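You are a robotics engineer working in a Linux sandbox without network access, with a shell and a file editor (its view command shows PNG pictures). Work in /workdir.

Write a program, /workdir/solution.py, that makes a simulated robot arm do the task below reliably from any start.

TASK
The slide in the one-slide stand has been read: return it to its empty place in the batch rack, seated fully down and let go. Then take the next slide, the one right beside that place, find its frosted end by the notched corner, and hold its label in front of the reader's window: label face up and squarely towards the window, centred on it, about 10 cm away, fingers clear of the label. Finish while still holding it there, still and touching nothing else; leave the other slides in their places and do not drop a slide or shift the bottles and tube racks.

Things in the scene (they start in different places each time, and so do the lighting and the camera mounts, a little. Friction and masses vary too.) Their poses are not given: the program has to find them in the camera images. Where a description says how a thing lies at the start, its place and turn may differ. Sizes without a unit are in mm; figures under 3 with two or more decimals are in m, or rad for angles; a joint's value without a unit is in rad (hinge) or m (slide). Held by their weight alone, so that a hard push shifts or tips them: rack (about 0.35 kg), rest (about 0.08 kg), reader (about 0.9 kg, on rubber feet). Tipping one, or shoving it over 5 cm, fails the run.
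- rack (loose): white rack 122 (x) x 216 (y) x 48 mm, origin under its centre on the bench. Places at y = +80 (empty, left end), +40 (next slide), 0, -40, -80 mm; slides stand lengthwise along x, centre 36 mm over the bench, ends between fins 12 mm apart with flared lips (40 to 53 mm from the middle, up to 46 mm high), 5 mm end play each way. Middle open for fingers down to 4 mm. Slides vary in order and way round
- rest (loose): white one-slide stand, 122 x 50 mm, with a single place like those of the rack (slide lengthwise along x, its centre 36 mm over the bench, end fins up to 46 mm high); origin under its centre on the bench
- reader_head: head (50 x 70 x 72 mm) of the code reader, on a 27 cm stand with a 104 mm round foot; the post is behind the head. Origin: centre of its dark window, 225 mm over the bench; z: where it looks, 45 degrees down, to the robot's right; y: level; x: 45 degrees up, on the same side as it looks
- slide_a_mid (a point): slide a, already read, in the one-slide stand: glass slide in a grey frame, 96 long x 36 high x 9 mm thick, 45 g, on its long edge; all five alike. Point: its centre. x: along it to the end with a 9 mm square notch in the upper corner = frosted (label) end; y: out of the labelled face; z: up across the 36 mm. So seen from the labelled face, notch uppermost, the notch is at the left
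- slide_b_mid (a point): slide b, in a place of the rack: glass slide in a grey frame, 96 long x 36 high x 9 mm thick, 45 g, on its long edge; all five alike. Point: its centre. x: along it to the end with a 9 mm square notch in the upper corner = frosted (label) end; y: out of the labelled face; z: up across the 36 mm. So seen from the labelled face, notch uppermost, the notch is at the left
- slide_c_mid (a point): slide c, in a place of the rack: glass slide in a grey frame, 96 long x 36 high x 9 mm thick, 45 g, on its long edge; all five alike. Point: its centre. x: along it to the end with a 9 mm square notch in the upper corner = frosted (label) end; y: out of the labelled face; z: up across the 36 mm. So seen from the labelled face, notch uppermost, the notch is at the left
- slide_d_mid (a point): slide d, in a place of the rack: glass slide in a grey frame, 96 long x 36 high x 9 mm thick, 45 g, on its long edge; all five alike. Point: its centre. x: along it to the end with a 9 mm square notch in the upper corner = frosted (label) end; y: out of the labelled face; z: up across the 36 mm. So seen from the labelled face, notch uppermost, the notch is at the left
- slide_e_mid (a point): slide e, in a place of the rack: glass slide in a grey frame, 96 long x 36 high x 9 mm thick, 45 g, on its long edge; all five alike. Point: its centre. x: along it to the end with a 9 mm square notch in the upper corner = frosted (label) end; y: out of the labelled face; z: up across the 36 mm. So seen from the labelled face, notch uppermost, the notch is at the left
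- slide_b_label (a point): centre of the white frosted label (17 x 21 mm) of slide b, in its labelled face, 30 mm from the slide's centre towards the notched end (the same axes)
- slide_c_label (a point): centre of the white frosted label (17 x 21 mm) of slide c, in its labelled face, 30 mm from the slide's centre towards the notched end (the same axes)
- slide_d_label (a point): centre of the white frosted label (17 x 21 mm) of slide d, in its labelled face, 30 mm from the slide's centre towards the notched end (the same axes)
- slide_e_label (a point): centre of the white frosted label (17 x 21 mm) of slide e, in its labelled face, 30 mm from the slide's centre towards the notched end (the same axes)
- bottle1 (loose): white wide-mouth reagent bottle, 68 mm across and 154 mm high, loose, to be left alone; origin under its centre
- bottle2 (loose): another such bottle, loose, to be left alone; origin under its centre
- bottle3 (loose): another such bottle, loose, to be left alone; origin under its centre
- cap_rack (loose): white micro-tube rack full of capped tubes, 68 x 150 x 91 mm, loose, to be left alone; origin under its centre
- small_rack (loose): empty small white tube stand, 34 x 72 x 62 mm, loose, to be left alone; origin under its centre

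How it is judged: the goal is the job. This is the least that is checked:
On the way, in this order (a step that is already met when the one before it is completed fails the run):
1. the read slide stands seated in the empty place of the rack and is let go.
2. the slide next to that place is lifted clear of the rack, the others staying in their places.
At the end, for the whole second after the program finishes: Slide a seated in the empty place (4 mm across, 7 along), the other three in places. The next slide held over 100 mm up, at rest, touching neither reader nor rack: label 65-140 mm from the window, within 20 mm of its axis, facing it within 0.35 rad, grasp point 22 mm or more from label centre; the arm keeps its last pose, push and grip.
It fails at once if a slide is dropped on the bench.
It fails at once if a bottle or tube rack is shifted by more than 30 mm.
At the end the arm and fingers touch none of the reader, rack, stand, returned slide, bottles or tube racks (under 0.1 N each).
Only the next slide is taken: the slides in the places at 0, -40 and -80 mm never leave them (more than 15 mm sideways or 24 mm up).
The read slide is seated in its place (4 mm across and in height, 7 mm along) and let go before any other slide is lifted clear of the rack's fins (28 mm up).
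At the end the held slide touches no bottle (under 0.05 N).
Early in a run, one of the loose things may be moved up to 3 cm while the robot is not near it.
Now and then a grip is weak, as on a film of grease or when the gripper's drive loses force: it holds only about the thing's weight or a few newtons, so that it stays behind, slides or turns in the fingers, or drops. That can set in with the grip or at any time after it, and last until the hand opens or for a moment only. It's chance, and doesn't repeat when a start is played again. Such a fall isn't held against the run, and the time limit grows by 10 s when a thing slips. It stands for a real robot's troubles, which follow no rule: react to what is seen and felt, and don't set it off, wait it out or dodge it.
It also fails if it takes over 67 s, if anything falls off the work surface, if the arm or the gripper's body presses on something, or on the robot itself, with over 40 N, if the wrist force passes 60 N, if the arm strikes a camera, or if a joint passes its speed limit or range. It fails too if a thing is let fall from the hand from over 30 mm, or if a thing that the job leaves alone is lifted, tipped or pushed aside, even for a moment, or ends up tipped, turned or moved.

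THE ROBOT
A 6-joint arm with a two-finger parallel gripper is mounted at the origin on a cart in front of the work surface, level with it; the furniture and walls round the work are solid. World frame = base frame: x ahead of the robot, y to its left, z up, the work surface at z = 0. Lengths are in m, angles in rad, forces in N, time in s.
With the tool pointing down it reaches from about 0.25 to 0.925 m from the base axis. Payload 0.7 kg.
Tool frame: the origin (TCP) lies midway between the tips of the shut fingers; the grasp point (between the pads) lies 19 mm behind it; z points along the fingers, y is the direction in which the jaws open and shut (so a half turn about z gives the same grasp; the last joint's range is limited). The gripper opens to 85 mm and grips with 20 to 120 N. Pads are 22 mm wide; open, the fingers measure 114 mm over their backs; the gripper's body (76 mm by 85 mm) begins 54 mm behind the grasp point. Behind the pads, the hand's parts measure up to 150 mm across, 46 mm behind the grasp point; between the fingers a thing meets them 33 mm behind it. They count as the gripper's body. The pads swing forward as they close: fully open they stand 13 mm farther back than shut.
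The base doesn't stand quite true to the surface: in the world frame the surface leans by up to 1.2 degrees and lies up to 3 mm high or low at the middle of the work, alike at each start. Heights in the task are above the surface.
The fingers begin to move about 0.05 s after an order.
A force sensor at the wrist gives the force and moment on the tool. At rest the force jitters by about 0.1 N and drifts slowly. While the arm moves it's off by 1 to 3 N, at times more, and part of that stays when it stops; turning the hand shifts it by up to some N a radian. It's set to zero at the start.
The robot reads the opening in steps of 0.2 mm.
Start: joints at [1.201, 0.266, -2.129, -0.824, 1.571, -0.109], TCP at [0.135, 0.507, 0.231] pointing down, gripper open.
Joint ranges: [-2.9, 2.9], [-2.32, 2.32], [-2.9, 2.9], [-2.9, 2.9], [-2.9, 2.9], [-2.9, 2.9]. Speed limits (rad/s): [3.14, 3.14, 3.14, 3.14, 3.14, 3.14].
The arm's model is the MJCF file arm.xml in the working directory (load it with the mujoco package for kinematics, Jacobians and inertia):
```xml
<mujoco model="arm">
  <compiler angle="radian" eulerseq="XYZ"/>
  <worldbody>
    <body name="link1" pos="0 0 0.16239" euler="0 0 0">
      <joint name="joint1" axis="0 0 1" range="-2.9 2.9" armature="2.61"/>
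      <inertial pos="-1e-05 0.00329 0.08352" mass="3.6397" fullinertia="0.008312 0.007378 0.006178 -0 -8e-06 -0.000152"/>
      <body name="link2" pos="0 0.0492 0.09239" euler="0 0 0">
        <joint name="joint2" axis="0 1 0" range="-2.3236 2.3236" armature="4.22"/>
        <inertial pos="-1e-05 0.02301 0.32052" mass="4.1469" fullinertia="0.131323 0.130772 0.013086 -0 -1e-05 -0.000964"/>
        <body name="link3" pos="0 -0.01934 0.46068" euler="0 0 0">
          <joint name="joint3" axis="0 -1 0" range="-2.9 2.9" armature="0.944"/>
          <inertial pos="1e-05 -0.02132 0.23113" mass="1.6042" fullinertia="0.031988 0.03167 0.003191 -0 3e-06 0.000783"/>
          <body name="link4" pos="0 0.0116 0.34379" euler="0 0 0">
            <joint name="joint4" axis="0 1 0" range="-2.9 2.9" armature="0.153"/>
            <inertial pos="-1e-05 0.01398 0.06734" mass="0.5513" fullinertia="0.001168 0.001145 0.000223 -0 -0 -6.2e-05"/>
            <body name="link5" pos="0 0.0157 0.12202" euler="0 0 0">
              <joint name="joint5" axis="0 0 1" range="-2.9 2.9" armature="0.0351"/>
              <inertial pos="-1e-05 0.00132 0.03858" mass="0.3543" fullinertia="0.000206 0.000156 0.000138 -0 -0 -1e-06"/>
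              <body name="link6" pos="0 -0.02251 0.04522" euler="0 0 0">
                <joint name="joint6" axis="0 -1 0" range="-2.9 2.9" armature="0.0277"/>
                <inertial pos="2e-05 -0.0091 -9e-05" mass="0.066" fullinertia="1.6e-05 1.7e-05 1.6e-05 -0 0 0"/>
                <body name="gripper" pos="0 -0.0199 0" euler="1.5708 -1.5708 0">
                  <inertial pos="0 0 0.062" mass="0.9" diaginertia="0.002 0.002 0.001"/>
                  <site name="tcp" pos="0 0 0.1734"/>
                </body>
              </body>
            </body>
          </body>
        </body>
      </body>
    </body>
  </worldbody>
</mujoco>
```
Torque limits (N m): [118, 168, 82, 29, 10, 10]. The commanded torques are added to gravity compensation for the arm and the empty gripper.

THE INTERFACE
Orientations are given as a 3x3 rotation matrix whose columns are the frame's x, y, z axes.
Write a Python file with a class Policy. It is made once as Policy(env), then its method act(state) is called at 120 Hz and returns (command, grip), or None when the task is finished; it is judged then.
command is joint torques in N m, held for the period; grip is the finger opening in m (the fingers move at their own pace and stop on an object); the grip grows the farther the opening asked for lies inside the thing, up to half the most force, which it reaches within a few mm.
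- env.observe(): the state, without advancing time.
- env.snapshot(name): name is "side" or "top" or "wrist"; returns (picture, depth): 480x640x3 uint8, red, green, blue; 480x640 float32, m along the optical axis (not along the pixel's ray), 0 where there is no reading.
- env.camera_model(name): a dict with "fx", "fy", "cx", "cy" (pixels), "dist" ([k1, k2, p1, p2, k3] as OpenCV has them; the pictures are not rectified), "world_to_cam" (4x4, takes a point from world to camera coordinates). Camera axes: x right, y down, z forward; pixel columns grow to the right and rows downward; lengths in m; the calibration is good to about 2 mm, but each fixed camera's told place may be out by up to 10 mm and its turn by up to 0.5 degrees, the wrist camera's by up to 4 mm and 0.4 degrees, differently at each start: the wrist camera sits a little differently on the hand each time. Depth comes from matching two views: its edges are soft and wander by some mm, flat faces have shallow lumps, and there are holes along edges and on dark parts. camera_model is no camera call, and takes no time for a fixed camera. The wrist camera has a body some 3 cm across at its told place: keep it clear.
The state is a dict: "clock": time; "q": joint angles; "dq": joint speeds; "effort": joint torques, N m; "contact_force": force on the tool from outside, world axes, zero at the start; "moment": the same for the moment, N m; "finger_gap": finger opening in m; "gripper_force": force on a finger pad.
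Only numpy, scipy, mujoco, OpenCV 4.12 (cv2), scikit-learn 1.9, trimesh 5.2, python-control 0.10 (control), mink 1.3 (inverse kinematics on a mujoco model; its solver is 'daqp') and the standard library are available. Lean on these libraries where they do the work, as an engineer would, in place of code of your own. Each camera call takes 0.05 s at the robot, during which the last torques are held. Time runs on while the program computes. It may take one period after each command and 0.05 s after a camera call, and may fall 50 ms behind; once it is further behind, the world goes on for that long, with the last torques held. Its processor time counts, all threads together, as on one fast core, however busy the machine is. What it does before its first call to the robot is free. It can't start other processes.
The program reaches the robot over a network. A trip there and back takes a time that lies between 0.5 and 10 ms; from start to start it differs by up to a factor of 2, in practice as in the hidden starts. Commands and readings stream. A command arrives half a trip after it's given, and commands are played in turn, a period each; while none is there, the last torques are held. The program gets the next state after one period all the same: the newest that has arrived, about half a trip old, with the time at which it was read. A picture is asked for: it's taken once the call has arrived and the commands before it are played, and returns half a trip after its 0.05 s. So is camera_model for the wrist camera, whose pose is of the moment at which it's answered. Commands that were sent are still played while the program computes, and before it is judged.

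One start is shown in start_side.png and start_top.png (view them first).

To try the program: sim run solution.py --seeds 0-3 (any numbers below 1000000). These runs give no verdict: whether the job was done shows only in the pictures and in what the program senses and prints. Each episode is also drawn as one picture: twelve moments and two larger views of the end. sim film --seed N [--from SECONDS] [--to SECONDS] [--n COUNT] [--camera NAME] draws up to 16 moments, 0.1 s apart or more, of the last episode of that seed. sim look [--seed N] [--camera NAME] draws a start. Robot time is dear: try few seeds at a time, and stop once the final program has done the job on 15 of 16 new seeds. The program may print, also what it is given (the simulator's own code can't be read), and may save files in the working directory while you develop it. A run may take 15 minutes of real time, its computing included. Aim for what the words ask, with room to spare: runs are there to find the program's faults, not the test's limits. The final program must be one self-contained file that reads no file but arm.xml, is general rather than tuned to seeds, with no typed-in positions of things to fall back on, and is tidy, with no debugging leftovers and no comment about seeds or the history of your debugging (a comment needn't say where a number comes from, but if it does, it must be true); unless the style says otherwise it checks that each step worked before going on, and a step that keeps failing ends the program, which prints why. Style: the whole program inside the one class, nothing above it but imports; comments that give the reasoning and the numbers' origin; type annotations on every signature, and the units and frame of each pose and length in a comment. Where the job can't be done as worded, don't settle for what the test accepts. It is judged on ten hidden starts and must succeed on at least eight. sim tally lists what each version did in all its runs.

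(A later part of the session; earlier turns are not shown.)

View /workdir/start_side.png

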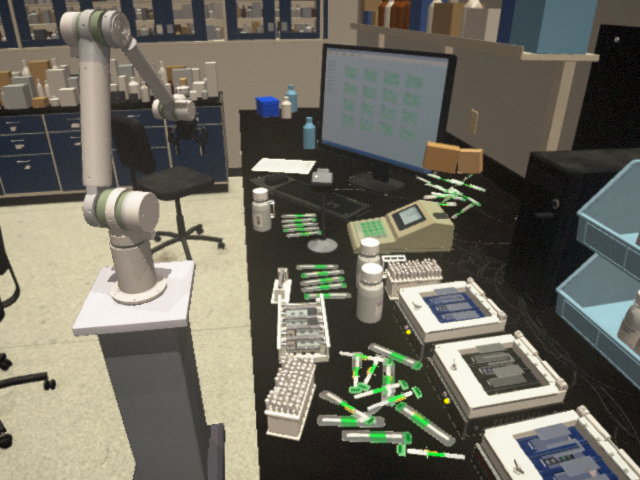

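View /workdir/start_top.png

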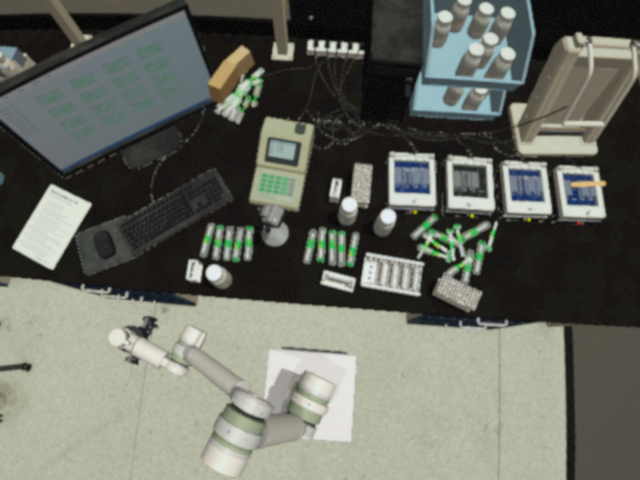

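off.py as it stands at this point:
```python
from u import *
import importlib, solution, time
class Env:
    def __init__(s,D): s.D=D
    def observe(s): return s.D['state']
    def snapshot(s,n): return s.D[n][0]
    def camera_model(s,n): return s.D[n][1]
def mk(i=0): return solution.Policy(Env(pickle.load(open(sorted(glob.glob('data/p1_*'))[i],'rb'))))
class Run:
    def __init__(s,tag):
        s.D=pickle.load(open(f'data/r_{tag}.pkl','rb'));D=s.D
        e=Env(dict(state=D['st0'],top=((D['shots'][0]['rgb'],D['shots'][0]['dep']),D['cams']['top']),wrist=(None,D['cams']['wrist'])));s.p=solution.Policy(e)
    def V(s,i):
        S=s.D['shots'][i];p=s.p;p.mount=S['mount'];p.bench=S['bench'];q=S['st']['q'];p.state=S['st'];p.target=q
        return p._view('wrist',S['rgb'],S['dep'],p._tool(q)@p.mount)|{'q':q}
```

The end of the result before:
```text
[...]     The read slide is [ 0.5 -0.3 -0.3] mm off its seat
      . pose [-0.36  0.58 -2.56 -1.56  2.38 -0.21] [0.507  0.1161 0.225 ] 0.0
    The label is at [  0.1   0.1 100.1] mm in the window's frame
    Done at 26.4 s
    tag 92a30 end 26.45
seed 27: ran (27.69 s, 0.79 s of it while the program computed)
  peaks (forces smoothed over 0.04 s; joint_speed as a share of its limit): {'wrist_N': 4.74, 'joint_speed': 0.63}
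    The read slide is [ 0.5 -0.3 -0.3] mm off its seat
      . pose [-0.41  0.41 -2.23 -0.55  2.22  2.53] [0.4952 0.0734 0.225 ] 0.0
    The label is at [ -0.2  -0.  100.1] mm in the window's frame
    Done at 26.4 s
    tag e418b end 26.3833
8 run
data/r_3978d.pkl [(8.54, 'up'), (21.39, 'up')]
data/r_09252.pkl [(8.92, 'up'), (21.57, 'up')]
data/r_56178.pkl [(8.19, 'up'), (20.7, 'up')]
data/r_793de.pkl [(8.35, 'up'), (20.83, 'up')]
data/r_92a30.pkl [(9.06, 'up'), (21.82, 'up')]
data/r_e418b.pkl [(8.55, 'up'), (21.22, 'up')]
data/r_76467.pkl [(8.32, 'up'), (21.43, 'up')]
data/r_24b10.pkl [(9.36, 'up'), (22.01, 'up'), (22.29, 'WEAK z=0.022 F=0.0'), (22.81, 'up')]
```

```bash
cd /workdir; cp $(ls -t pics/film_*_20.png | head -1) pics/x.png; sim film --seed 20 --from 22 --to 27.5 --n 12 --camera side; cat solution.py
```

View /workdir/pics/x.png

```text
picture: /workdir/pics/part_0_20.png
from collections.abc import Generator, Sequence
from operator import itemgetter
from typing import Any

import cv2
import mink
import mujoco
import numpy as np
from scipy.ndimage import convolve1d
from scipy.optimize import least_squares
from scipy.spatial import KDTree
from scipy.spatial.transform import Rotation


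class Policy:
    """Return the read slide to the rack, then show the next slide's label to the reader.

    Lengths are in m, angles in rad, forces in N, times in s. A pose is a 4x4 matrix that takes
    points from a thing's own frame to the frame named in its comment. The frames are:
      world  the robot's base;
      bench  the world, tilted and raised so that the measured work surface is z = 0;
      tool   origin between the fingertips, z along the fingers, y along the jaws' travel;
      place  on the bench under the middle of a slide's place, x along the slide, z up;
      slide  at a slide's centre, z towards its notched long edge, x along it towards the end that
             lies on the wrist camera's side of the hand (which may or may not be the notched end).
    The job is a generator that yields one torque command a period, so it reads from top to bottom.
    """

    Steps = Generator[np.ndarray, None, Any]
    View = dict[str, Any]
    Box = tuple[float, float, float, float, float]  # centre x, y and size x, y (m), then a weight

    PERIOD = 1 / 120  # s

    # Joint friction, fitted to the torques of free moves: dry (N m) and viscous (N m s/rad).
    DRY = np.array([6.8, 9.4, 4.3, 1.06, 0.49, 0.52])
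    VISCOUS = np.array([3.7, 7.1, 2.4, 0.35, 0.39, 0.29])
    BANDWIDTH = 24.0  # rad/s; leaves phase margin for a 10 ms round trip plus a period
    JOINT_SPEED = 2.0  # rad/s, peak; two thirds of the limit

    # Sizes from the task (m); heights are over the bench.
    SLIDE_LENGTH, SLIDE_HEIGHT, SLIDE_THICKNESS = 0.096, 0.036, 0.009
    NOTCH = 0.009
    LABEL_OFFSET = 0.030  # from the slide's centre towards the notch
    SEAT = 0.036  # height of a seated slide's centre
    PITCH = 0.040  # between places of the rack
    WINDOW_HEIGHT = 0.225
    READ_DISTANCE = 0.100
    PAD_CENTRE = 0.019  # grasp point behind the fingertips

    # Measured in wrist pictures: the rack's floor has three dark dots along each place (m).
    DOT_RADIUS, DOT_SPACING, FLOOR = 0.006, 0.022, 0.004

    # The knuckles flare out 42 mm behind the fingertips. With the grasp point 7 mm over the slide's
    # centre they stay 8 mm above the neighbours, and the pads still cover the centre of mass.
    GRASP_RISE = 0.007  # m
    # Leaning the hand back lifts the wrist camera over the 154 mm bottles just beyond the rack.
    LEAN = 0.17  # rad
    # 7 mm of play on each side of the slide and 10 mm from finger to neighbour.
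    OPENING = 0.023  # m
    # Height of a carried slide's centre: its lower edge passes 38 mm over the seated slides.
    CARRY = 0.110  # m, bench
    CRUISE = 0.36  # m, bench: fingertips 7 cm over the reader, the tallest thing on the way
    FIRM = 25.0  # N on a pad; a sound grip reads 60
    IN_RACK = 0.012  # m; a sideways search this narrow cannot mistake a neighbour for the slide
    TRIES = 5

    def __init__(self, env: Any) -> None:
        self.env = env
        self.model = mujoco.MjModel.from_xml_path("arm.xml")
        self.model.opt.gravity[:] = 0  # the robot compensates gravity itself
        self.data = mujoco.MjData(self.model)
        self.arm = mink.Configuration(self.model)
        self.reach = mink.FrameTask("tcp", "site", position_cost=1.0, orientation_cost=0.3)
        self.lens = {name: self._lens(env.camera_model(name)) for name in ("top", "wrist")}
        self.state = env.observe()
        self.target = np.array(self.state["q"])  # rad, the servo's set point
        self.trim = np.zeros(6)  # N m, the servo's integral term
        self.grip = self.OPENING  # m
        self.bench = np.eye(4)  # bench in world; measured before the first move
        told = np.linalg.inv(env.camera_model("wrist")["world_to_cam"])  # camera in world
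        self.mount = np.linalg.inv(self._tool(self.target)) @ told  # wrist camera in tool
        self.job = self._job()

    def act(self, state: dict[str, Any]) -> tuple[np.ndarray, float] | None:
        self.state = state
        try:
            return next(self.job), self.grip
        except StopIteration:
            return None
        except RuntimeError as reason:
            print(f"Stopped at {state['clock']:.1f} s: {reason}")
            return None

    # ------------------------------------------------------------------ the job

    def _job(self) -> Steps:
        place, stand, head = self._survey()
        yield from self._fly(self._viewpoint(place), self.CRUISE)
        place = yield from self._calibrate(place)
        place = yield from self._return_read_slide(stand, place)
        # The reader is measured this late because loose things may be moved early in the run.
        window, obstacles = yield from self._measure_reader(head)
        yield from self._show_next_slide(place @ self._pose((0, -self.PITCH, 0)), window, obstacles)
        print(f"Done at {self.state['clock']:.1f} s")

    def _return_read_slide(self, stand: np.ndarray, place: np.ndarray) -> Steps:
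        """Move the slide from the stand to the empty place (poses in bench); return the place as last seen."""
        # Where to look for the slide, and how far to either side (m). The stand is known only from
        # the top camera (2 cm) and may have been moved since (3 cm).
        spots = [(stand, 0.055)]
        for _ in range(self.TRIES):
            if not self._holding() and (yield from self._take(spots)) is None:
                continue
            view, place = yield from self._sight_place(place, speed=0.3)
            spots = [(place, self.IN_RACK), (stand, 0.055)]
            held = self._find_held(view)
            if held is None:
                print("The read slide slipped out of the fingers")
                yield from self._release()
            elif (yield from self._put(place, held[0])):
                yield from self._travel([self._viewpoint(place)])
                edge = self._find_edge((yield from self._look()), place, self.IN_RACK)
                if edge is None:
                    continue
                seen = np.linalg.inv(place) @ self._centre(edge, held[1])  # slide in place
                error = seen[:3, 3] - (0, 0, self.SEAT)
                print(f"The read slide is {(1000 * error).round(1)} mm off its seat")
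                # The play in a place is 5 mm along and 1.5 mm across; 0.04 rad lifts one end by 4 mm.
                if np.all(abs(error) < (0.006, 0.003, 0.002)) and abs(seen[2, 0]) < 0.04:
                    return place
        raise RuntimeError("the read slide could not be seated in the rack")

    def _show_next_slide(self, place: np.ndarray, window: np.ndarray, obstacles: KDTree) -> Steps:
        """Take the slide from a place and hold it before the window (poses in bench)."""
        for _ in range(self.TRIES):
            taken = yield from self._take([(place, self.IN_RACK)])
            if taken is not None:
                if (yield from self._present(window, obstacles, taken)):
                    return
                # A grip can only be renewed where the slide stands by itself: in its own place.
                yield from self._put_back(place)
        raise RuntimeError("the next slide could not be held in front of the reader")

    def _calibrate(self, place: np.ndarray) -> Steps:
        """Correct the wrist camera's mount and the bench frame; return the empty place (bench).

        The told mount may be 4 mm out and the fins leave 1.5 mm. The mount's error turns with the
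        hand while the bench and the rack stay put, so two views a quarter turn apart separate them.
        """
        for _ in range(self.TRIES):
            sights = []
            for turn in (0.0, np.pi / 2):
                view, place = yield from self._sight_place(place, turn)
                # The place's origin, then points of the bare bench (m, camera frame).
                seen = np.vstack([place[:3, 3], view["bare"]])
                seen[0, 2] = view["plane"] @ (*seen[0, :2], 1)
                sights.append((self._tool(view["q"]), self._apply(np.linalg.inv(view["camera"]), seen)))

            def mounted(x: np.ndarray) -> np.ndarray:
                return self.mount @ self._pose((x[0], x[1], 0), x=x[2], y=x[3])

            def misfit(x: np.ndarray) -> np.ndarray:
                a, b = (self._apply(tool @ mounted(x), seen) for tool, seen in sights)
                bare = np.vstack([a[1:], b[1:]])
                return np.r_[10 * (a[0, :2] - b[0, :2]), bare[:, :2] @ x[4:6] + x[6] - bare[:, 2]]

            x = least_squares(misfit, np.zeros(7)).x
            # A correction far beyond the told error means that the rack moved between the views.
            if np.hypot(x[0], x[1]) < 0.008:
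                self.mount = mounted(x)
                self.bench = self.bench @ self._plane_frame(x[4:])
                return place
        raise RuntimeError("the wrist camera's two views of the rack do not agree")

    def _sight_place(self, place: np.ndarray, turn: float = 0.0, speed: float = 0.4) -> Steps:
        """Look at the rack's empty place (pose in bench), the hand turned by turn (rad) from along it.

        speed is in m/s. Returns the view and the place as seen in it.
        """
        for _ in range(self.TRIES):
            yield from self._travel([self._viewpoint(place @ self._pose(z=turn))], speed)
            view = yield from self._look()
            guess, place = place, self._find_rack(view, place)
            # From farther off the fingers or the held slide could hide the dots.
            if np.linalg.norm(place[:2, 3] - guess[:2, 3]) < 0.015:
                sharp = self._find_dots(view, place)
                if sharp is not None:
                    return view, sharp
        raise RuntimeError("the floor of the rack's empty place is not in view")

    def _sight_slide(self, spots: list[tuple[np.ndarray, float]]) -> Steps:
        """Return the first standing slide (as _find_edge does) at spots: place (bench), sideways search (m)."""
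        for place, across in spots:
            yield from self._fly(self._viewpoint(place), 0.0)
            edge = self._find_edge((yield from self._look()), place, across)
            if edge is not None and np.linalg.norm(edge[:2, 3] - place[:2, 3]) > 0.010:
                # Seen from one side the soft depth shifts the edge, so look again from right above.
                yield from self._travel([self._viewpoint(edge)])
                edge = self._find_edge((yield from self._look()), edge, self.IN_RACK)
            if edge is not None:
                return edge
        raise RuntimeError("the slide does not stand in a place; if it has fallen over it cannot be gripped by its faces")

    def _take(self, spots: list[tuple[np.ndarray, float]]) -> Steps:
        """Find a slide (see _sight_slide), grip and lift it; return it as _find_held does, or None."""
        edge = yield from self._sight_slide(spots)
        # The middle of the top edge lies 4.5 mm farther from the label than the slide's centre does.
        grasp = self._pose(edge[:3, 3] + (0, 0, self.GRASP_RISE), z=self._yaw(edge)) @ self._down()  # tool in bench
        lifted = self._pose((0, 0, self.CARRY - self.SEAT)) @ grasp
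        yield from self._travel([self._pose((0, 0, 0.045)) @ grasp])  # fingertips 13 mm over the slide
        if (yield from self._line(grasp, speed=0.08, limit=8.0)) and (yield from self._close()):
            # The closing pads press the slide down with up to 11 N, and that goes as the hand rises.
            if (yield from self._line(lifted, speed=0.10, limit=20.0, gripping=True)):
                held = self._find_held((yield from self._look()))
                if held is not None and self._firm() and self._deep(held[0]):
                    return held
                if held is not None:
                    yield from self._put_back(self._standing_place(self._centre(edge, held[1])))
                    return None
            print("The grip failed on the way up")
            if self._holding():
                yield from self._line(grasp, speed=0.08, limit=5.0)
        yield from self._release()
        yield from self._line(lifted, speed=0.12)
        return None

    def _close(self) -> Steps:
        """Shut the fingers on a standing slide, afresh if the grip feels weak; True once it is firm."""
        for _ in range(self.TRIES):
            self.grip = 0.0
            yield from self._hold(0.5)
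            if self._firm():
                return True
            print(f"Weak grip ({self.state['gripper_force']:.0f} N); opening the fingers")
            yield from self._release()
        return False

    def _release(self) -> Steps:
        self.grip = self.OPENING
        yield from self._hold(0.3)

    def _holding(self) -> bool:
        """Whether the fingers are held apart by the slide's thickness."""
        return abs(self.state["finger_gap"] - self.SLIDE_THICKNESS) < 0.003

    def _firm(self) -> bool:
        return self._holding() and self.state["gripper_force"] > self.FIRM

    def _deep(self, slide: np.ndarray) -> bool:
        """Whether the pads hold a slide (pose in tool) near its middle and about level."""
        slide = self._down() @ slide  # from the grasp point, z up when gripping
        # Sunk 15 mm, the slide has 15 mm left between the pads; 0.3 rad is as far as the hand can lean to suit.
        return abs(slide[0, 3]) < 0.015 and slide[2, 3] > -self.GRASP_RISE - 0.015 and abs(slide[2, 0]) < 0.3

    def _put(self, place: np.ndarray, held: np.ndarray) -> Steps:
        """Lower the held slide (pose in tool) into a place (pose in bench), let go and withdraw.

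        If it catches on the way it is lifted out again, still held, and False is returned.
        """
        def tool_at(height: float) -> np.ndarray:
            """Tool pose (bench) with the slide's centre at a height (m) over the place."""
            return place @ self._pose((0, 0, height)) @ np.linalg.inv(held)

        clear = tool_at(0.080)  # the slide's lower edge 14 mm over the rack
        yield from self._travel([clear], speed=0.2)
        if (yield from self._line(tool_at(self.SEAT + 0.003), speed=0.06, limit=6.0)):
            # Creep on until the seat is felt; a weak grip slides instead, hence the stop 2 mm beyond.
            yield from self._line(tool_at(self.SEAT - 0.002), speed=0.012, limit=3.5)
        # A slide that met resistance within the fins' last 10 mm can only drop onto its seat.
        down = (self._tool(self.state["q"]) @ held)[2, 3] < self.SEAT + 0.010
        if down or not self._holding():
            yield from self._release()
        else:
            print("The slide caught on the way down")
        yield from self._line(clear, speed=0.15, limit=25.0)
< truncated lines 278-511 >
...DE_LENGTH / 2, 0, top - self.SLIDE_HEIGHT / 2)
        return hand @ frame @ self._pose(centre), notch

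    @staticmethod
    def _fullest_slab(points: np.ndarray, normals: list[Sequence[float]]) -> np.ndarray:
        """The points (m) of the fullest 2.4 mm slab among those with the given unit normals."""
        best = np.zeros(len(points), bool)
        for normal in normals:
            offset = points @ normal
            counts, edges = np.histogram(offset, bins=np.arange(offset.min(), offset.max() + 0.003, 0.001))
            slab = abs(offset - edges[np.argmax(counts[1:] + counts[:-1]) + 1]) < 0.0012
            best = max(best, slab, key=np.count_nonzero)
        return points[best]

    def _find_window(self, points: np.ndarray) -> np.ndarray | None:
        """The window's pose (bench) from points (m, bench) on top of the head; None if its face is not whole.

        The window looks down and cannot be seen from above. But its centre lies 23 mm under the sloping
        top face (measured in pictures that show the window), midway across it, and at a known height.
        """
        face = self._fullest_slab(points, [np.array((np.sin(a), -np.cos(a), 1)) / np.sqrt(2) for a in np.arange(-0.9, 0.9, 0.03)])
        normal = np.linalg.svd(face - face.mean(axis=0), full_matrices=False)[2][2]
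        normal *= np.sign(normal[2])
        ahead = np.r_[normal[:2] / np.linalg.norm(normal[:2]), 0]
        up, sight = (ahead + (0, 0, 1)) / np.sqrt(2), (ahead - (0, 0, 1)) / np.sqrt(2)
        level = np.cross(sight, up)
        left, right = np.percentile(face @ level, (1, 99))
        # Between its rounded edges the face measures 59 mm across, and it slopes at 45 degrees.
        if abs(right - left - 0.059) > 0.007 or abs(normal[2] - np.sqrt(0.5)) > 0.05:
            return None
        window = np.eye(4)
        window[:3, :3] = np.column_stack([up, level, sight])
        window[:3, 3] = np.linalg.solve([up, level, (0, 0, 1)], [(face @ up).mean() - 0.023, (left + right) / 2, self.WINDOW_HEIGHT])
        return window

    def _look(self) -> Steps:
        """Settle and take a wrist picture."""
        yield from self._hold(0.12)
        yield np.zeros(6)  # held through the picture: dry friction alone keeps the arm still
        colour, depth = self.env.snapshot("wrist")
        q = np.array(self.env.observe()["q"])
        return self._view("wrist", colour, depth, self._tool(q) @ self.mount) | {"q": q}

    def _view(self, name: str, colour: np.ndarray, depth: np.ndarray, camera: np.ndarray) -> View:
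        """Turn a picture from a camera (pose in bench) into points whose z is height over the bench."""
        valid = depth > 0
        if name == "wrist":
            # Soft edges smear into points in mid-air; they show as depth steps of over 2 mm a pixel.
            valid &= cv2.morphologyEx(cv2.medianBlur(depth, 3), cv2.MORPH_GRADIENT, np.ones((3, 3))) < 0.004 + 0.004 * depth
        raw = self._apply(camera, self.lens[name]["rays"][valid] * depth[valid, None])
        # The bench top is black: fit a plane to dark points near z = 0, trimming ever closer.
        bare = raw[::13][(colour[valid][::13].max(axis=1) < 70) & (abs(raw[::13, 2]) < 0.035)]
        bare = bare[np.hypot(bare[:, 0], bare[:, 1]) < 0.85]
        plane = np.zeros(3)  # z = plane . (x, y, 1)
        if len(bare) > 1000:
            for _ in range(5):
                across = np.c_[bare[:, :2], np.ones(len(bare))]
                plane = np.linalg.lstsq(across, bare[:, 2], rcond=None)[0]
                error = abs(across @ plane - bare[:, 2])
                bare = bare[error < 3.5 * np.median(error)]
        points = raw.copy()
        points[:, 2] -= raw[:, :2] @ plane[:2] + plane[2]
        return {"colour": colour, "valid": valid, "camera": camera, "raw": raw, "points": points,
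                "plane": plane, "bare": bare[::10]}

    @staticmethod
    def _lens(told: dict[str, Any]) -> dict[str, np.ndarray]:
        """A camera's matrix, distortion, and each pixel's ray at unit depth (camera frame)."""
        matrix = np.array([[told["fx"], 0, told["cx"]], [0, told["fy"], told["cy"]], [0, 0, 1]])
        pixels = np.dstack(np.meshgrid(np.arange(640.0), np.arange(480.0)))
        rays = cv2.undistortPoints(pixels.reshape(-1, 1, 2), matrix, np.asarray(told["dist"])).reshape(480, 640, 2)
        return {"matrix": matrix, "dist": np.asarray(told["dist"]), "rays": np.dstack([rays, np.ones((480, 640))])}

    def _project(self, view: View, points: np.ndarray) -> np.ndarray:
        """Pixels in a wrist view of points (m, bench)."""
        lens = self.lens["wrist"]
        seen = self._apply(np.linalg.inv(view["camera"]), points).reshape(-1, 3)
        pixels = cv2.projectPoints(seen, np.zeros(3), np.zeros(3), lens["matrix"], lens["dist"])[0]
        return pixels.reshape(*points.shape[:-1], 2).astype(np.float32)

    def _raster(self, points: np.ndarray, values: np.ndarray, frame: np.ndarray, half: tuple[float, float], cell: float) -> np.ndarray:
        """Mean value per cell (m) over +-half (m) of a frame's xy plane; 0 where nothing is seen."""
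        middle = np.round(np.array(half) / cell).astype(int)
        index = np.round(self._apply(np.linalg.inv(frame), points)[:, :2] / cell).astype(int) + middle
        columns, rows = 2 * middle + 1
        inside = (index[:, 0] >= 0) & (index[:, 0] < columns) & (index[:, 1] >= 0) & (index[:, 1] < rows)
        flat = index[inside, 1] * columns + index[inside, 0]
        total, count = (np.bincount(flat, weights, rows * columns) for weights in (values[inside], None))
        return (total / np.maximum(count, 1)).reshape(rows, columns).astype(np.float32)

    def _match(self, maps: list[np.ndarray], patterns: list[list[Box]], frame: np.ndarray, cell: float, yaws: np.ndarray) -> tuple[np.ndarray, float]:
        """Slide and turn patterns of weighted boxes over rasters made in a frame.

        Returns the best pose, in the frame's parent, and its correlation (1 at most).
        """
        radius = int(max(np.hypot(abs(x) + sx / 2, abs(y) + sy / 2) for boxes in patterns for x, y, sx, sy, _ in boxes) / cell) + 2
        axis = np.arange(-radius, radius + 1) * cell

        def cover(centre: float, size: float) -> np.ndarray:
            return np.clip((size / 2 - abs(axis - centre)) / cell + 0.5, 0, 1)

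        pattern = np.dstack([sum(w * np.outer(cover(y, sy), cover(x, sx)) for x, y, sx, sy, w in boxes) for boxes in patterns])
        pattern = (pattern / abs(pattern).sum()).astype(np.float32)
        scene = np.pad(np.dstack(maps), ((radius, radius), (radius, radius), (0, 0)))
        size = pattern.shape[:2]
        found = []
        for yaw in yaws:
            turned = cv2.warpAffine(pattern, cv2.getRotationMatrix2D((radius, radius), -np.degrees(yaw), 1), size)
            _, score, _, (column, row) = cv2.minMaxLoc(cv2.matchTemplate(scene, turned, cv2.TM_CCORR))
            found.append((score, column, row, yaw))
        score, column, row, yaw = max(found)
        shift = ((column, row) - (np.array(maps[0].shape[::-1]) - 1) / 2) * cell
        return frame @ self._pose((*shift, 0), z=yaw), score

    # ------------------------------------------------------------------ moving

    def _fly(self, goal: np.ndarray, height: float, speed: float = 0.5) -> Steps:
        """Move the tool to a pose (bench), crossing over at the higher end's level or at height (m, bench)."""
        ends = [self._tool(self.target), goal.copy()]
        level = max(height, ends[0][2, 3], goal[2, 3])
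        for pose in ends:
            pose[2, 3] = level
        yield from self._travel(ends + [goal], speed)

    def _travel(self, poses: list[np.ndarray], speed: float = 0.4) -> Steps:
        """Move through tool poses (bench) with rounded corners, at a tool speed (m/s) or less."""
        knots = [self.target]
        for pose in poses:
            knots.append(self._solve(pose, knots[-1]))
        yield from self._pass(knots[1:], speed)

    def _pass(self, knots: list[np.ndarray], speed: float) -> Steps:
        """Move through joint angles (rad) at a tool speed (m/s) or less, where nothing should be touched."""
        if not (yield from self._follow(knots, speed)):
            raise RuntimeError("the hand met something on its way")

    def _line(self, goal: np.ndarray, speed: float, limit: float = 15.0, gripping: bool = False) -> Steps:
        """Move the tool straight to a pose (bench) at a speed (m/s); stops and returns as _follow does."""
        start = self._tool(self.target)
        turn = Rotation.from_matrix(goal[:3, :3] @ start[:3, :3].T).as_rotvec()
        knots = [self.target]
        for share in np.linspace(0.25, 1, 4):
            pose = start + share * (goal - start)
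            pose[:3, :3] = Rotation.from_rotvec(share * turn).as_matrix() @ start[:3, :3]
            knots.append(self._solve(pose, knots[-1]))
        return (yield from self._follow(knots[1:], speed, limit, gripping))

    def _follow(self, knots: list[np.ndarray], speed: float, limit: float = 15.0, gripping: bool = False) -> Steps:
        """Move through joint angles (rad) at a tool speed (m/s) or less; True on arrival.

        Stops and returns False if the wrist force changes by limit (N) or, when gripping, the grip weakens.
        """
        knots = np.array([self.target] + knots)
        lengths = np.linalg.norm(np.diff([self._tool(q)[:3, 3] for q in knots], axis=0), axis=1)  # m
        turns = abs(np.diff(knots, axis=0)).max(axis=1)  # rad
        times = np.maximum(lengths / speed, turns / self.JOINT_SPEED) + 1e-6
        # Legs at constant speed, smoothed by a Hann window: reaching a speed v over its width takes
        # a peak of 2 v / width, held here to 1.7 m/s^2 and 7 rad/s^2.
        width = max(0.25, 2 * min(speed, lengths.sum() / 0.2) / 1.7, 2 * min(self.JOINT_SPEED, turns.sum() / 0.2) / 7)
        window = np.hanning(2 * round(width / self.PERIOD / 2) + 1)
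        clock = np.arange(-width / 2 - self.PERIOD, times.sum() + width / 2 + 3 * self.PERIOD, self.PERIOD)
        q = np.column_stack([np.interp(clock, np.r_[0, np.cumsum(times)], joint) for joint in knots.T])
        q = convolve1d(q, window / window.sum(), axis=0, mode="nearest")
        dq = np.gradient(q, self.PERIOD, axis=0)
        ddq = np.gradient(dq, self.PERIOD, axis=0)
        # The sensor's offset depends on the hand's turn and history, so only changes are trusted.
        before = np.array(self.state["contact_force"])
        for k in range(1, len(q)):
            if np.linalg.norm(self.state["contact_force"] - before) > limit or (gripping and not self._firm()):
                self.target = np.array(self.state["q"])
                yield from self._hold(0.1)
                return False
            self.target = q[k - 1]  # the readings are about a period older than the command
            yield self._servo(dq[k - 1], dq[k], ddq[k])
        return True

    def _hold(self, duration: float) -> Steps:
        for _ in range(round(duration / self.PERIOD)):
            yield self._servo(np.zeros(6), np.zeros(6), np.zeros(6))

    def _servo(self, speed: np.ndarray, next_speed: np.ndarray, acceleration: np.ndarray) -> np.ndarray:
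        """Computed torque (N m) with friction feed-forward, about the set point self.target."""
        error, w = self.target - self.state["q"], self.BANDWIDTH
        self.data.qpos[:], self.data.qvel[:] = self.state["q"], next_speed
        self.data.qacc[:] = acceleration + w * w * error + 1.6 * w * (speed - self.state["dq"])
        mujoco.mj_inverse(self.model, self.data)
        # Pushing with a little under the dry friction towards the set point frees a stuck joint
        # without a limit cycle; the small integral term makes up the rest.
        direction = np.clip((next_speed + 20 * error) / 0.006, -1, 1)
        self.trim = np.clip(0.99 * self.trim + 6 * self.DRY * error, -0.3 * self.DRY, 0.3 * self.DRY)
        return self.data.qfrc_inverse + 0.9 * self.DRY * direction + self.VISCOUS * next_speed + self.trim

    # ------------------------------------------------------------------ geometry

    def _tool(self, q: np.ndarray) -> np.ndarray:
        """The tool's pose (bench) at joint angles q."""
        self.arm.update(q)
        return np.linalg.solve(self.bench, self.arm.get_transform_frame_to_world("tcp", "site").as_matrix())

    def _ik(self, pose: np.ndarray, seed: np.ndarray) -> np.ndarray | None:
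        """Joint angles near seed for a tool pose (bench), or None if it is out of range."""
        self.reach.set_target(mink.SE3.from_matrix(self.bench @ pose))
        self.arm.update(seed)
        for _ in range(40):
            step = mink.solve_ik(self.arm, [self.reach], 1.0, "daqp", damping=1e-6, limits=[])
            self.arm.update(self.arm.q + step * min(1.0, 0.4 / (abs(step).max() + 1e-12)))
            if abs(step).max() < 1e-3:
                q = self.arm.q
                reached = np.linalg.norm(self.reach.compute_error(self.arm)) < 1e-4
                return q if reached and np.all(abs(q) < self.model.jnt_range[:, 1] - 0.1) else None
        return None

    def _solve(self, pose: np.ndarray, seed: np.ndarray) -> np.ndarray:
        q = self._ik(pose, seed)
        if q is None:
            raise RuntimeError(f"the arm cannot reach {pose[:3, 3].round(3)}")
        return q

    def _down(self) -> np.ndarray:
        """The tool's pose, in a frame at its grasp point with z up and the wrist camera towards +x."""
        return self._pose(x=np.pi) @ self._pose(y=self.LEAN) @ self._pose((0, 0, self.PAD_CENTRE))

    def _viewpoint(self, frame: np.ndarray, height: float = 0.27) -> np.ndarray:
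        """Tool pose (bench) with the wrist camera at a height (m, bench) over a frame (bench).

        The camera stands 5 mm short of the frame's origin, so that a whole slide shows past the fingers.
        """
        hand = self._down()
        hand[:3, 3] -= (hand @ self.mount)[:3, 3]
        return self._pose((*frame[:2, 3], height), z=self._yaw(frame)) @ self._pose((-0.005, 0, 0)) @ hand

    def _plane_frame(self, plane: np.ndarray) -> np.ndarray:
        """The frame whose xy plane is z = plane . (x, y, 1), for a slight slope."""
        return self._pose((0, 0, plane[2]), x=np.arctan(plane[1]), y=-np.arctan(plane[0]))

    @staticmethod
    def _pose(position: Sequence[float] = (0, 0, 0), x: float = 0.0, y: float = 0.0, z: float = 0.0) -> np.ndarray:
        """A pose from a position (m) and turns (rad) about the parent's x, then y, then z."""
        pose = np.eye(4)
        pose[:3, :3], pose[:3, 3] = Rotation.from_euler("xyz", (x, y, z)).as_matrix(), position
        return pose

    @staticmethod
    def _yaw(pose: np.ndarray) -> float:
        return float(np.arctan2(pose[1, 0], pose[0, 0]))

    @staticmethod
    def _apply(pose: np.ndarray, points: np.ndarray) -> np.ndarray:
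        return points @ pose[:3, :3].T + pose[:3, 3]
```

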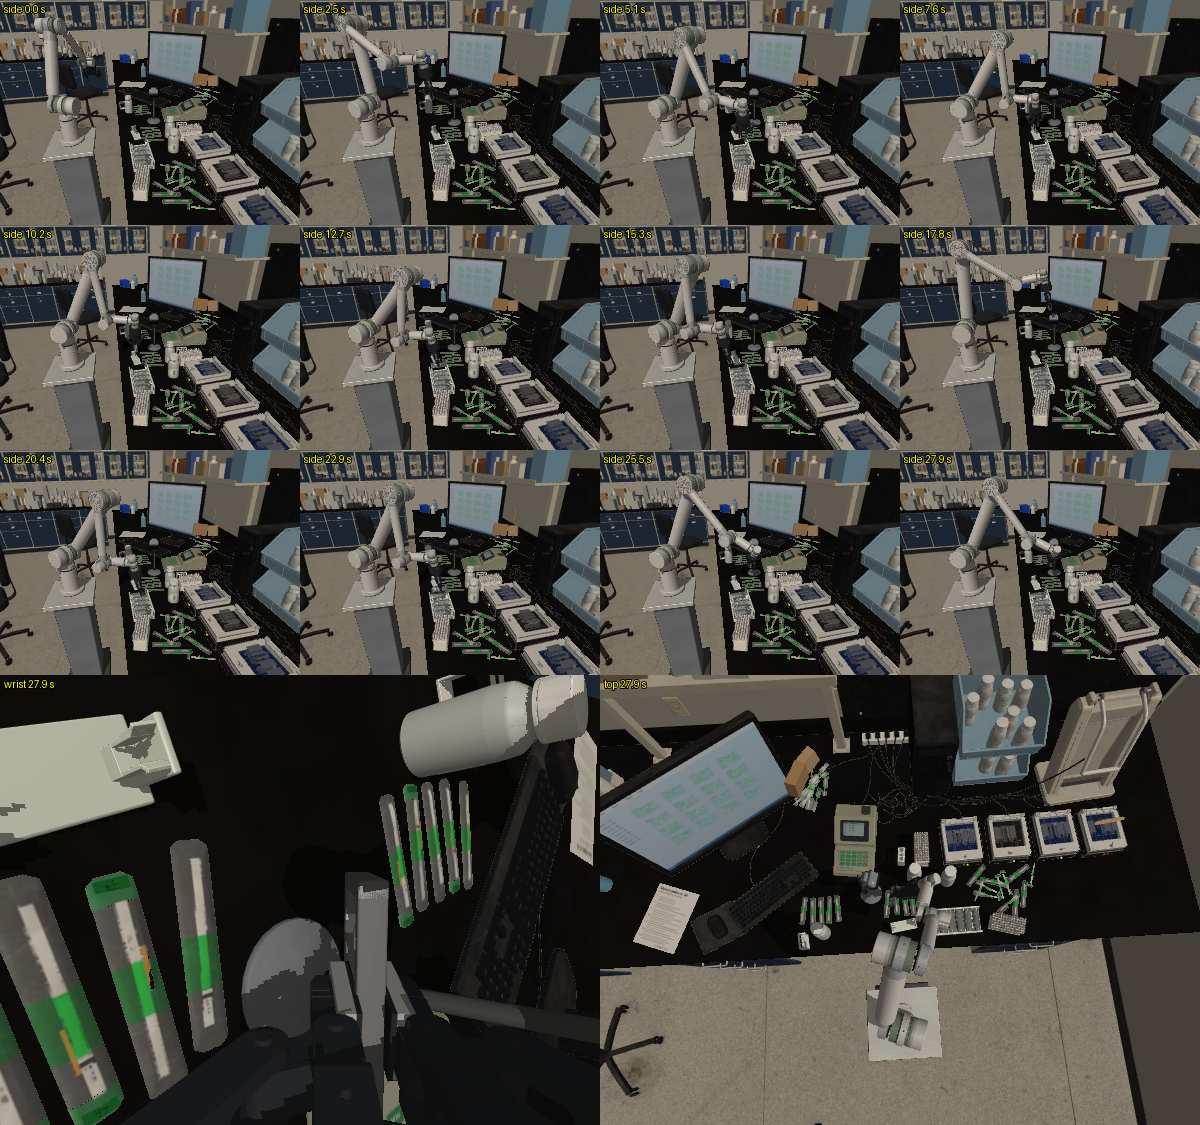

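```bash
cd /workdir; cat > t7.py <<'E'
from off import *
from scipy.spatial import KDTree
import sys,os
for f in sorted(glob.glob('data/r_*'),key=os.path.getmtime)[-int(sys.argv[1]):]:
    r=Run(f[7:12]);p=r.p;S=r.D['shots'];L=r.D['log']
    pts=[]
    for i in range(1,len(S)):
        v=r.V(i);P=v['points'];T=p._tool(v['q']);loc=p._apply(np.linalg.inv(T),P)
        k=(P[:,2]>.10)&(P[:,2]<.3)&(np.linalg.norm(loc-(0,0,-.04),axis=1)>.11)&(P[:,0]>.33)
        if i==len(S)-1 or T[2,3]>.3 or S[i]['st']['finger_gap']>.02: pts.append(P[k][::5])
    P=np.vstack(pts);t=KDTree(P);P=P[t.query(P,k=12)[0][:,-1]<.006];t=KDTree(P)
    B=np.array([(0,0,-.015,.022),(0,0,-.1,.048),(0,0,-.14,.045),(0,0,-.2,.045),(*p.mount[:3,3],.02)]+[(0,s*y,z,.024) for s in(-1,1) for y,z in((.02,-.05),(.042,-.08))]+[(.035,0,-.018,.022),(-.035,0,-.005,.022)])
    best=[]
    for row in L[::6]:
        c=p._apply(p._tool(row[7:13]),B[:,:3]);d,j=t.query(c);d-=B[:,3]
        if row[19]>.02:d[-2:]=1
        k=d.argmin();best.append((d[k],row[0],k,*P[j[k]]))
    b=np.array(best);print(f,b[b[:,0].argmin()].round(3),'end',b[-1,0].round(3),L[-1,0])
E
python t7.py 16
```

```bash
cd /workdir; sed -n 276,512p solution.py
```

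```text
data/r_6c9fd.pkl [ 0.06  25.25   6.     0.463  0.09   0.247] end 0.06 25.4333
data/r_cf356.pkl [ 0.058 25.667  6.     0.495  0.11   0.247] end 0.058 26.0083
data/r_8dbbb.pkl [ 0.004 24.208  9.     0.644 -0.065  0.154] end 0.016 25.8417
data/r_c90b0.pkl [ 0.04  30.042  9.     0.632 -0.057  0.152] end 0.059 31.7
data/r_af03c.pkl [ 0.056 27.183  8.     0.461  0.13   0.247] end 0.056 27.3583
data/r_ce49b.pkl [ 0.009 24.242  9.     0.633 -0.073  0.155] end 0.028 25.7583
data/r_221e9.pkl [ 0.051 35.792  6.     0.631 -0.055  0.153] end 0.058 49.3583
data/r_f3923.pkl [ 0.059 26.283  6.     0.481  0.077  0.246] end 0.059 26.45
data/r_3978d.pkl [ 0.059 26.408  8.     0.579  0.067  0.247] end 0.059 26.6417
data/r_09252.pkl [ 0.059 25.842  6.     0.496  0.079  0.245] end 0.059 26.0583
data/r_56178.pkl [ 0.058 25.817  8.     0.534  0.073  0.248] end 0.058 26.0083
data/r_793de.pkl [ 0.038 23.758  9.     0.635 -0.056  0.153] end 0.06 25.2917
data/r_92a30.pkl [ 0.057 26.158  6.     0.476  0.105  0.246] end 0.057 26.45
data/r_e418b.pkl [ 0.053 10.542  4.     0.462  0.065  0.247] end 0.057 26.3833
data/r_76467.pkl [ 0.059 25.858  6.     0.576  0.125  0.247] end 0.059 26.125
data/r_24b10.pkl [ 0.062 27.008  6.     0.532  0.064  0.249] end 0.062 27.2167
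```

```text
        yield from self._line(clear, speed=0.15, limit=25.0)
        return not self._holding()

    def _put_back(self, place: np.ndarray) -> Steps:
        """Stand a badly held slide in the place (pose in bench) it came from, so as to grip it afresh."""
        print("The slide has slipped or is weakly held; going back to its place")
        for _ in range(self.TRIES):
            yield from self._travel([self._viewpoint(place)], speed=0.3)
            held = self._find_held((yield from self._look()))
            if held is None and not self._holding():
                yield from self._release()
                return
            if held is not None and (yield from self._put(place, held[0])):
                return
        raise RuntimeError("the badly held slide does not go back into its place")

    def _measure_reader(self, head: np.ndarray) -> Steps:
        """Look down on the head (m, bench); return the window's pose and the tall things near it (bench)."""
        for _ in range(self.TRIES):
            # From 7 cm to the right the sloping top face shows well, and the fingers stay above the head.
            over = self._viewpoint(self._pose(head + (0.02, -0.07, 0)), height=0.50)
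            yield from self._fly(over, over[2, 3])
            points = (yield from self._look())["points"]
            tall = points[(points[:, 2] > 0.09) & (points[:, 2] < 0.30)]  # the fingers are higher still
            top = tall[(np.linalg.norm(tall[:, :2] - head[:2], axis=1) < 0.11) & (tall[:, 2] > self.WINDOW_HEIGHT)]
            if len(top) < 1000:
                break
            window = self._find_window(top)
            if window is not None:
                return window, KDTree(tall[::5])
            head = top.mean(axis=0)
        raise RuntimeError("the wrist camera does not show the reader's head")

    def _present(self, window: np.ndarray, obstacles: KDTree, held: tuple[np.ndarray, int]) -> Steps:
        """Hold the label before the window (pose in bench); held is as _find_held returns it.

        If the grip will not do, the hand comes back over the rack and False is returned.
        """
        way = []  # joint angles (rad) passed on the way in
        for _ in range(self.TRIES):
            label = self._label(*held)  # in tool
            # The pads reach 11 mm and the label at most 10.5 mm from their centres; keep 4 mm between.
            if np.linalg.norm(label[[0, 2], 3] - (0, -self.PAD_CENTRE)) < 0.026:
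                break
            q, tool = self._reading_pose(window, obstacles, label)
            if not way:
                # Rise over the bottles, turn the hand on the way, and come in from the right and above.
                risen = self._tool(self.target)
                risen[2, 3] = 0.18
                outside = self._pose(0.08 * window[:3, 2] * (1, 1, -0.4)) @ tool
                way = [self._solve(risen, self.target), self._solve(outside, q)]
                yield from self._pass(way, speed=0.3)
            if not (yield from self._line(tool, speed=0.12, limit=8.0)):
                raise RuntimeError("the hand met something in front of the reader")
            view = yield from self._look()
            yield from self._hold(0.1)
            held = self._find_held(view)
            if held is None or not self._firm() or not self._deep(held[0]):
                break
            reached = np.linalg.inv(window) @ self._tool(view["q"]) @ self._label(*held)  # label in window
            # If the slide has moved in the fingers, go round again with its new pose.
            if np.hypot(*reached[:2, 3]) < 0.003:
                print(f"The label is at {(1000 * reached[:3, 3]).round(1)} mm in the window's frame")
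                return True
        if way:
            yield from self._pass(way[::-1], speed=0.3)
        return False

    def _centre(self, edge: np.ndarray, notch: int) -> np.ndarray:
        """A slide's pose from its top edge's (same frame): the notch shortens the edge at one end."""
        return edge @ self._pose((notch * self.NOTCH / 2, 0, 0))

    def _standing_place(self, pose: np.ndarray) -> np.ndarray:
        """The level frame on the bench under a pose, with the same heading (both in bench)."""
        return self._pose((*pose[:2, 3], 0), z=self._yaw(pose))

    def _label(self, slide: np.ndarray, notch: int) -> np.ndarray:
        """The label's pose, x towards the notch and y out of its face, in the frame of a slide's pose."""
        return slide @ self._pose(z=0.0 if notch > 0 else np.pi) @ self._pose((self.LABEL_OFFSET, self.SLIDE_THICKNESS / 2, 0))

    def _reading_pose(self, window: np.ndarray, obstacles: KDTree, label: np.ndarray) -> tuple[np.ndarray, np.ndarray]:
        """Joint angles and tool pose (bench) that put the label (pose in tool) squarely before the window.

        The turn about the window's axis is free. The slide is kept as near to level as the joints and
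        the bottles allow; only where a bottle leaves no room does it come nearer than 10 cm.
        """
        # Balls that cover the shut hand, its camera and the slide: centre (tool) and radius, m.
        balls = np.array([(0, 0, -0.015, 0.022), (0, 0, -0.10, 0.048), (0, 0, -0.14, 0.045), (*self.mount[:3, 3], 0.025)]
                         + [(0, side * y, z, 0.024) for side in (-1, 1) for y, z in ((0.02, -0.05), (0.042, -0.08))]
                         + [(*self._apply(label, np.array((x, 0, 0))), 0.022) for x in (0.005, -0.065)])
        flipped = label[1, 1] > 0  # the label faces the way it did not in the rack: the hand must turn round
        options = []
        for distance in (self.READ_DISTANCE, 0.09, 0.08):
            # In window: the label's y back along the line of sight, its z along the window's x (notch up).
            facing = self._pose((0, 0, distance), x=-np.pi / 2, z=-np.pi / 2)
            for roll in np.arange(-0.7, 0.91, 0.1):
                tool = window @ facing @ self._pose(y=roll) @ np.linalg.inv(label)
                room = (obstacles.query(self._apply(tool, balls[:, :3]), distance_upper_bound=0.08)[0] - balls[:, 3]).min()
                # Up to 15 mm, room counts for more than anything else.
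                options.append((abs(roll) + 60 * (self.READ_DISTANCE - distance) + 300 * max(0.015 - room, 0), room, tool))
        for _, room, tool in sorted(options, key=itemgetter(0)):
            for last in (2.5, -2.5) if flipped else (0.0,):
                q = self._ik(tool, np.array([-0.2, 0.6, -2.2, -1.0, 2.3, last]))
                # Keep the wrist from folding back against the forearm.
                if room > 0 and q is not None and q[3] > -2.2 and q[2] > -2.68:
                    return q, tool
        raise RuntimeError("there is no free pose in front of the reader")

    # ------------------------------------------------------------------ seeing

    def _survey(self) -> tuple[np.ndarray, np.ndarray, np.ndarray]:
        """From the top camera, to about 1 cm: empty place and stand (poses), head (point); bench."""
        colour, depth = self.env.snapshot("top")
        camera = np.linalg.inv(self.env.camera_model("top")["world_to_cam"])  # in world
        view = self._view("top", colour, depth, camera)
        self.bench = self._plane_frame(view["plane"])
        points, colour = view["points"], colour[view["valid"]].astype(np.float32)
        # The search covers the arm's reach ahead of the base (m, bench).
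        middle, half, cell = self._pose((0.55, 0, 0)), (0.38, 0.70), 0.005
        height = points[:, 2]
        low = (height > -0.02) & (height < 0.062)
        bright = colour.min(axis=1)
        white = low & (bright > 0.65 * np.percentile(bright[low], 98))
        raised = low & (height > 0.014)
        maps = [self._raster(points, 2.0 * mask - 1, middle, half, cell) for mask in (white, raised)]

        outline = [(0, -0.08, 0.122, 0.216, 1.5), (0, -0.08, 0.152, 0.246, -0.5)]
        rack, score = self._match(maps, [outline, self._rack_tops(0.016) + [(0, -0.08, 0.15, 0.25, -0.3)]], middle, cell, np.arange(-1.2, 1.2, 0.1))
        local = self._apply(np.linalg.inv(rack), points)
        free = (abs(local[:, 0]) > 0.068) | (abs(local[:, 1] + 0.08) > 0.115)
        maps = [self._raster(points, 2.0 * (mask & free) - 1, middle, half, cell) for mask in (white, raised)]
        outline = [(0, 0, 0.122, 0.050, 2.0), (0, 0, 0.146, 0.074, -1.0)]
        ridge = [(0, 0, 0.115, 0.018, 3.0), (0, 0, 0.146, 0.074, -0.6)]
        # The stand is symmetric; this half turn suits the last joint and keeps the hand off the reader.
        stand, score = self._match(maps, [outline, ridge], middle, cell, np.arange(-0.7, 2.45, 0.1))

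        # The head is the one small island between the bottles' height and the reader's own 27 cm.
        tall = points[height > 0.19]
        islands = (self._raster(tall, np.ones(len(tall)), middle, half, cell) > 0).astype(np.uint8)
        count, labels, stats, centres = cv2.connectedComponentsWithStats(cv2.dilate(islands, np.ones((3, 3))))
        peaks = self._raster(tall, tall[:, 2], middle, half, cell)
        heads = [i for i in range(1, count) if 0.24 < peaks[labels == i].max() < 0.31
                 and 0.002 < stats[i, cv2.CC_STAT_AREA] * cell**2 < 0.012]
        if not heads:
            raise RuntimeError("the top camera does not show the reader")
        spots = [self._apply(middle, np.r_[(centres[i] - (np.array(labels.shape[::-1]) - 1) / 2) * cell, 0.25]) for i in heads]
        return rack, stand, min(spots, key=np.linalg.norm)

    def _rack_tops(self, width: float) -> list[Box]:
        """The rack from above, in the empty place's frame: two long walls and the slides between.

        width (m) is how wide a slide's edge shows.
        """
        walls = [(side * 0.057, -0.08, 0.8 * width, 0.216, 1.3) for side in (-1, 1)]
        slides = [(0, -k * self.PITCH, 0.09, width, 1.3) for k in (1, 2, 3, 4)]
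        return walls + slides

    def _find_rack(self, view: View, guess: np.ndarray) -> np.ndarray:
        """The empty place (pose in bench) from the tops of the walls and slides; good to 5 mm across."""
        points = view["points"][view["points"][:, 2] < 0.062]
        cell = 0.002
        tops = self._raster(points, 2.0 * (points[:, 2] > 0.044) - 1, guess, (0.13, 0.26), cell)
        place, score = self._match([tops], [self._rack_tops(0.009)], guess, cell, np.arange(-0.25, 0.26, 0.05))
        if score < 0.2:
            raise RuntimeError("the wrist camera does not show the rack")
        # The two long walls, 48 mm high, give the turn more finely than the pattern's steps.
        for _ in range(3):
            x, y, z = self._apply(np.linalg.inv(place), points[points[:, 2] > 0.046]).T
            wall = (z < 0.050) & (abs(abs(x) - 0.058) < 0.006) & (abs(y + 0.08) < 0.10)
            slope, offset, _ = np.linalg.lstsq(np.c_[y, np.ones_like(y), np.sign(x)][wall], x[wall], rcond=None)[0]
            place = place @ self._pose((offset, 0, 0), z=-np.arctan(slope))
        return place

    def _find_dots(self, view: View, place: np.ndarray) -> np.ndarray | None:
        """The empty place (pose in bench), sharpened by the three dots on its floor; None if they are hidden."""
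        cell = 0.00025
        x, y = np.meshgrid(np.arange(-176, 177) * cell, np.arange(-80, 81) * cell)  # m, place
        floor = self._apply(place, np.stack([x, y, np.full_like(x, self.FLOOR)], axis=-1))
        floor[..., 2] += floor[..., :2] @ view["plane"][:2] + view["plane"][2]
        pixels = self._project(view, floor)
        # In the logarithm a dot's rim is the same step in light and in shadow.
        grey = np.log(cv2.remap(view["colour"], pixels, None, cv2.INTER_LINEAR).mean(axis=2, dtype=np.float32) + 5)
        margin = 48  # cells: 12 mm of search each way
        inner = (slice(margin, -margin), slice(margin, -margin))
        rim = np.min([np.hypot(x[inner] - k * self.DOT_SPACING, y[inner]) for k in (-1, 0, 1)], axis=0) - self.DOT_RADIUS
        step = (rim * np.exp(-0.5 * (rim / 0.0005) ** 2)).astype(np.float32)
        _, score, _, (column, row) = cv2.minMaxLoc(cv2.matchTemplate(grey, step, cv2.TM_CCOEFF) / abs(step).sum())
        if score < 0.17:  # a true match scores 0.25 or more
            return None
        return place @ self._pose(((column - margin) * cell, (row - margin) * cell, 0))

    def _find_edge(self, view: View, guess: np.ndarray, across: float) -> np.ndarray | None:
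        """A slide standing no more than across (m) to the side of a place (pose in bench), or None.

        Returns the pose (bench) half a slide's height under the middle of its top edge.
        """
        guess = self._standing_place(guess)
        points = view["points"][view["points"][:, 2] < 0.075]
        cell = 0.001
        # Seated slides reach 54 mm and nothing else of rack or stand passes 48 mm.
        tops = self._raster(points, 2.0 * (points[:, 2] > 0.0505) - 1, guess, (0.10, across + 0.009), cell)
        strip = [(0, 0, 0.087, 0.009, 2.0), (0, 0, 0.097, 0.018, -1.0)]
        pose, score = self._match([tops], [strip], guess, cell, np.arange(-0.4, 0.41, 0.05))
        if score < 0.3:  # a true match scores about 0.6
            return None
        for _ in range(2):
            x, y, z = self._apply(np.linalg.inv(pose), points[points[:, 2] > 0.0515]).T
            top = (abs(x) < 0.040) & (abs(y) < 0.008)
            slope, offset = np.polyfit(x[top], y[top], 1)
            pose = pose @ self._pose((0, offset, 0), z=np.arctan(slope))
        slope, height = np.polyfit(x[top], z[top], 1)  # a slide with one end caught stands aslant
        return pose @ self._pose((0, 0, height), y=-np.arctan(slope)) @ self._pose((0, 0, -self.SLIDE_HEIGHT / 2))

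    def _find_held(self, view: View) -> tuple[np.ndarray, int] | None:
        """The held slide's pose in tool, and +1 if its notched end is on the camera's side, else -1.

        The pads fix the slide's plane; in it the camera sees the top edge and one end.
        """
        if not self._holding():
            return None
        hand = np.linalg.inv(self._down())  # in tool: at the grasp point, z up when gripping
        points = self._apply(np.linalg.inv(self._tool(view["q"]) @ hand), view["raw"])
        points = points[(abs(points[:, 1]) < 0.0025) & (abs(points[:, 0]) < 0.075) & (abs(points[:, 2] - 0.01) < 0.045)]
        if len(points) < 500:
            return None
        edge = self._fullest_slab(points, [(np.sin(a), 0, np.cos(a)) for a in np.arange(-0.8, 0.8, 0.02)])
        slope, _ = np.polyfit(edge[:, 0], edge[:, 2], 1)
        frame = self._pose(y=-np.arctan(slope))
        points, edge = (self._apply(frame.T, p) for p in (points, edge))
        # The percentile drops stray points; it and the soft rim take about 0.5 mm off the edge.
        top, end = edge[:, 2].mean(), np.percentile(edge[:, 0], 99) + 0.0005
        beyond = points - (end + 0.005, 0, top - self.NOTCH)
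        notched = np.count_nonzero((abs(beyond[:, 0]) < 0.003) & (abs(beyond[:, 2]) < 0.002))
        notch = 1 if notched > 0.025 * len(edge) else -1  # a notch's floor gives about a tenth as many points
        centre = (end + (self.NOTCH if notch > 0 else 0) - self.SLIDE_LENGTH / 2, 0, top - self.SLIDE_HEIGHT / 2)
        return hand @ frame @ self._pose(centre), notch
```

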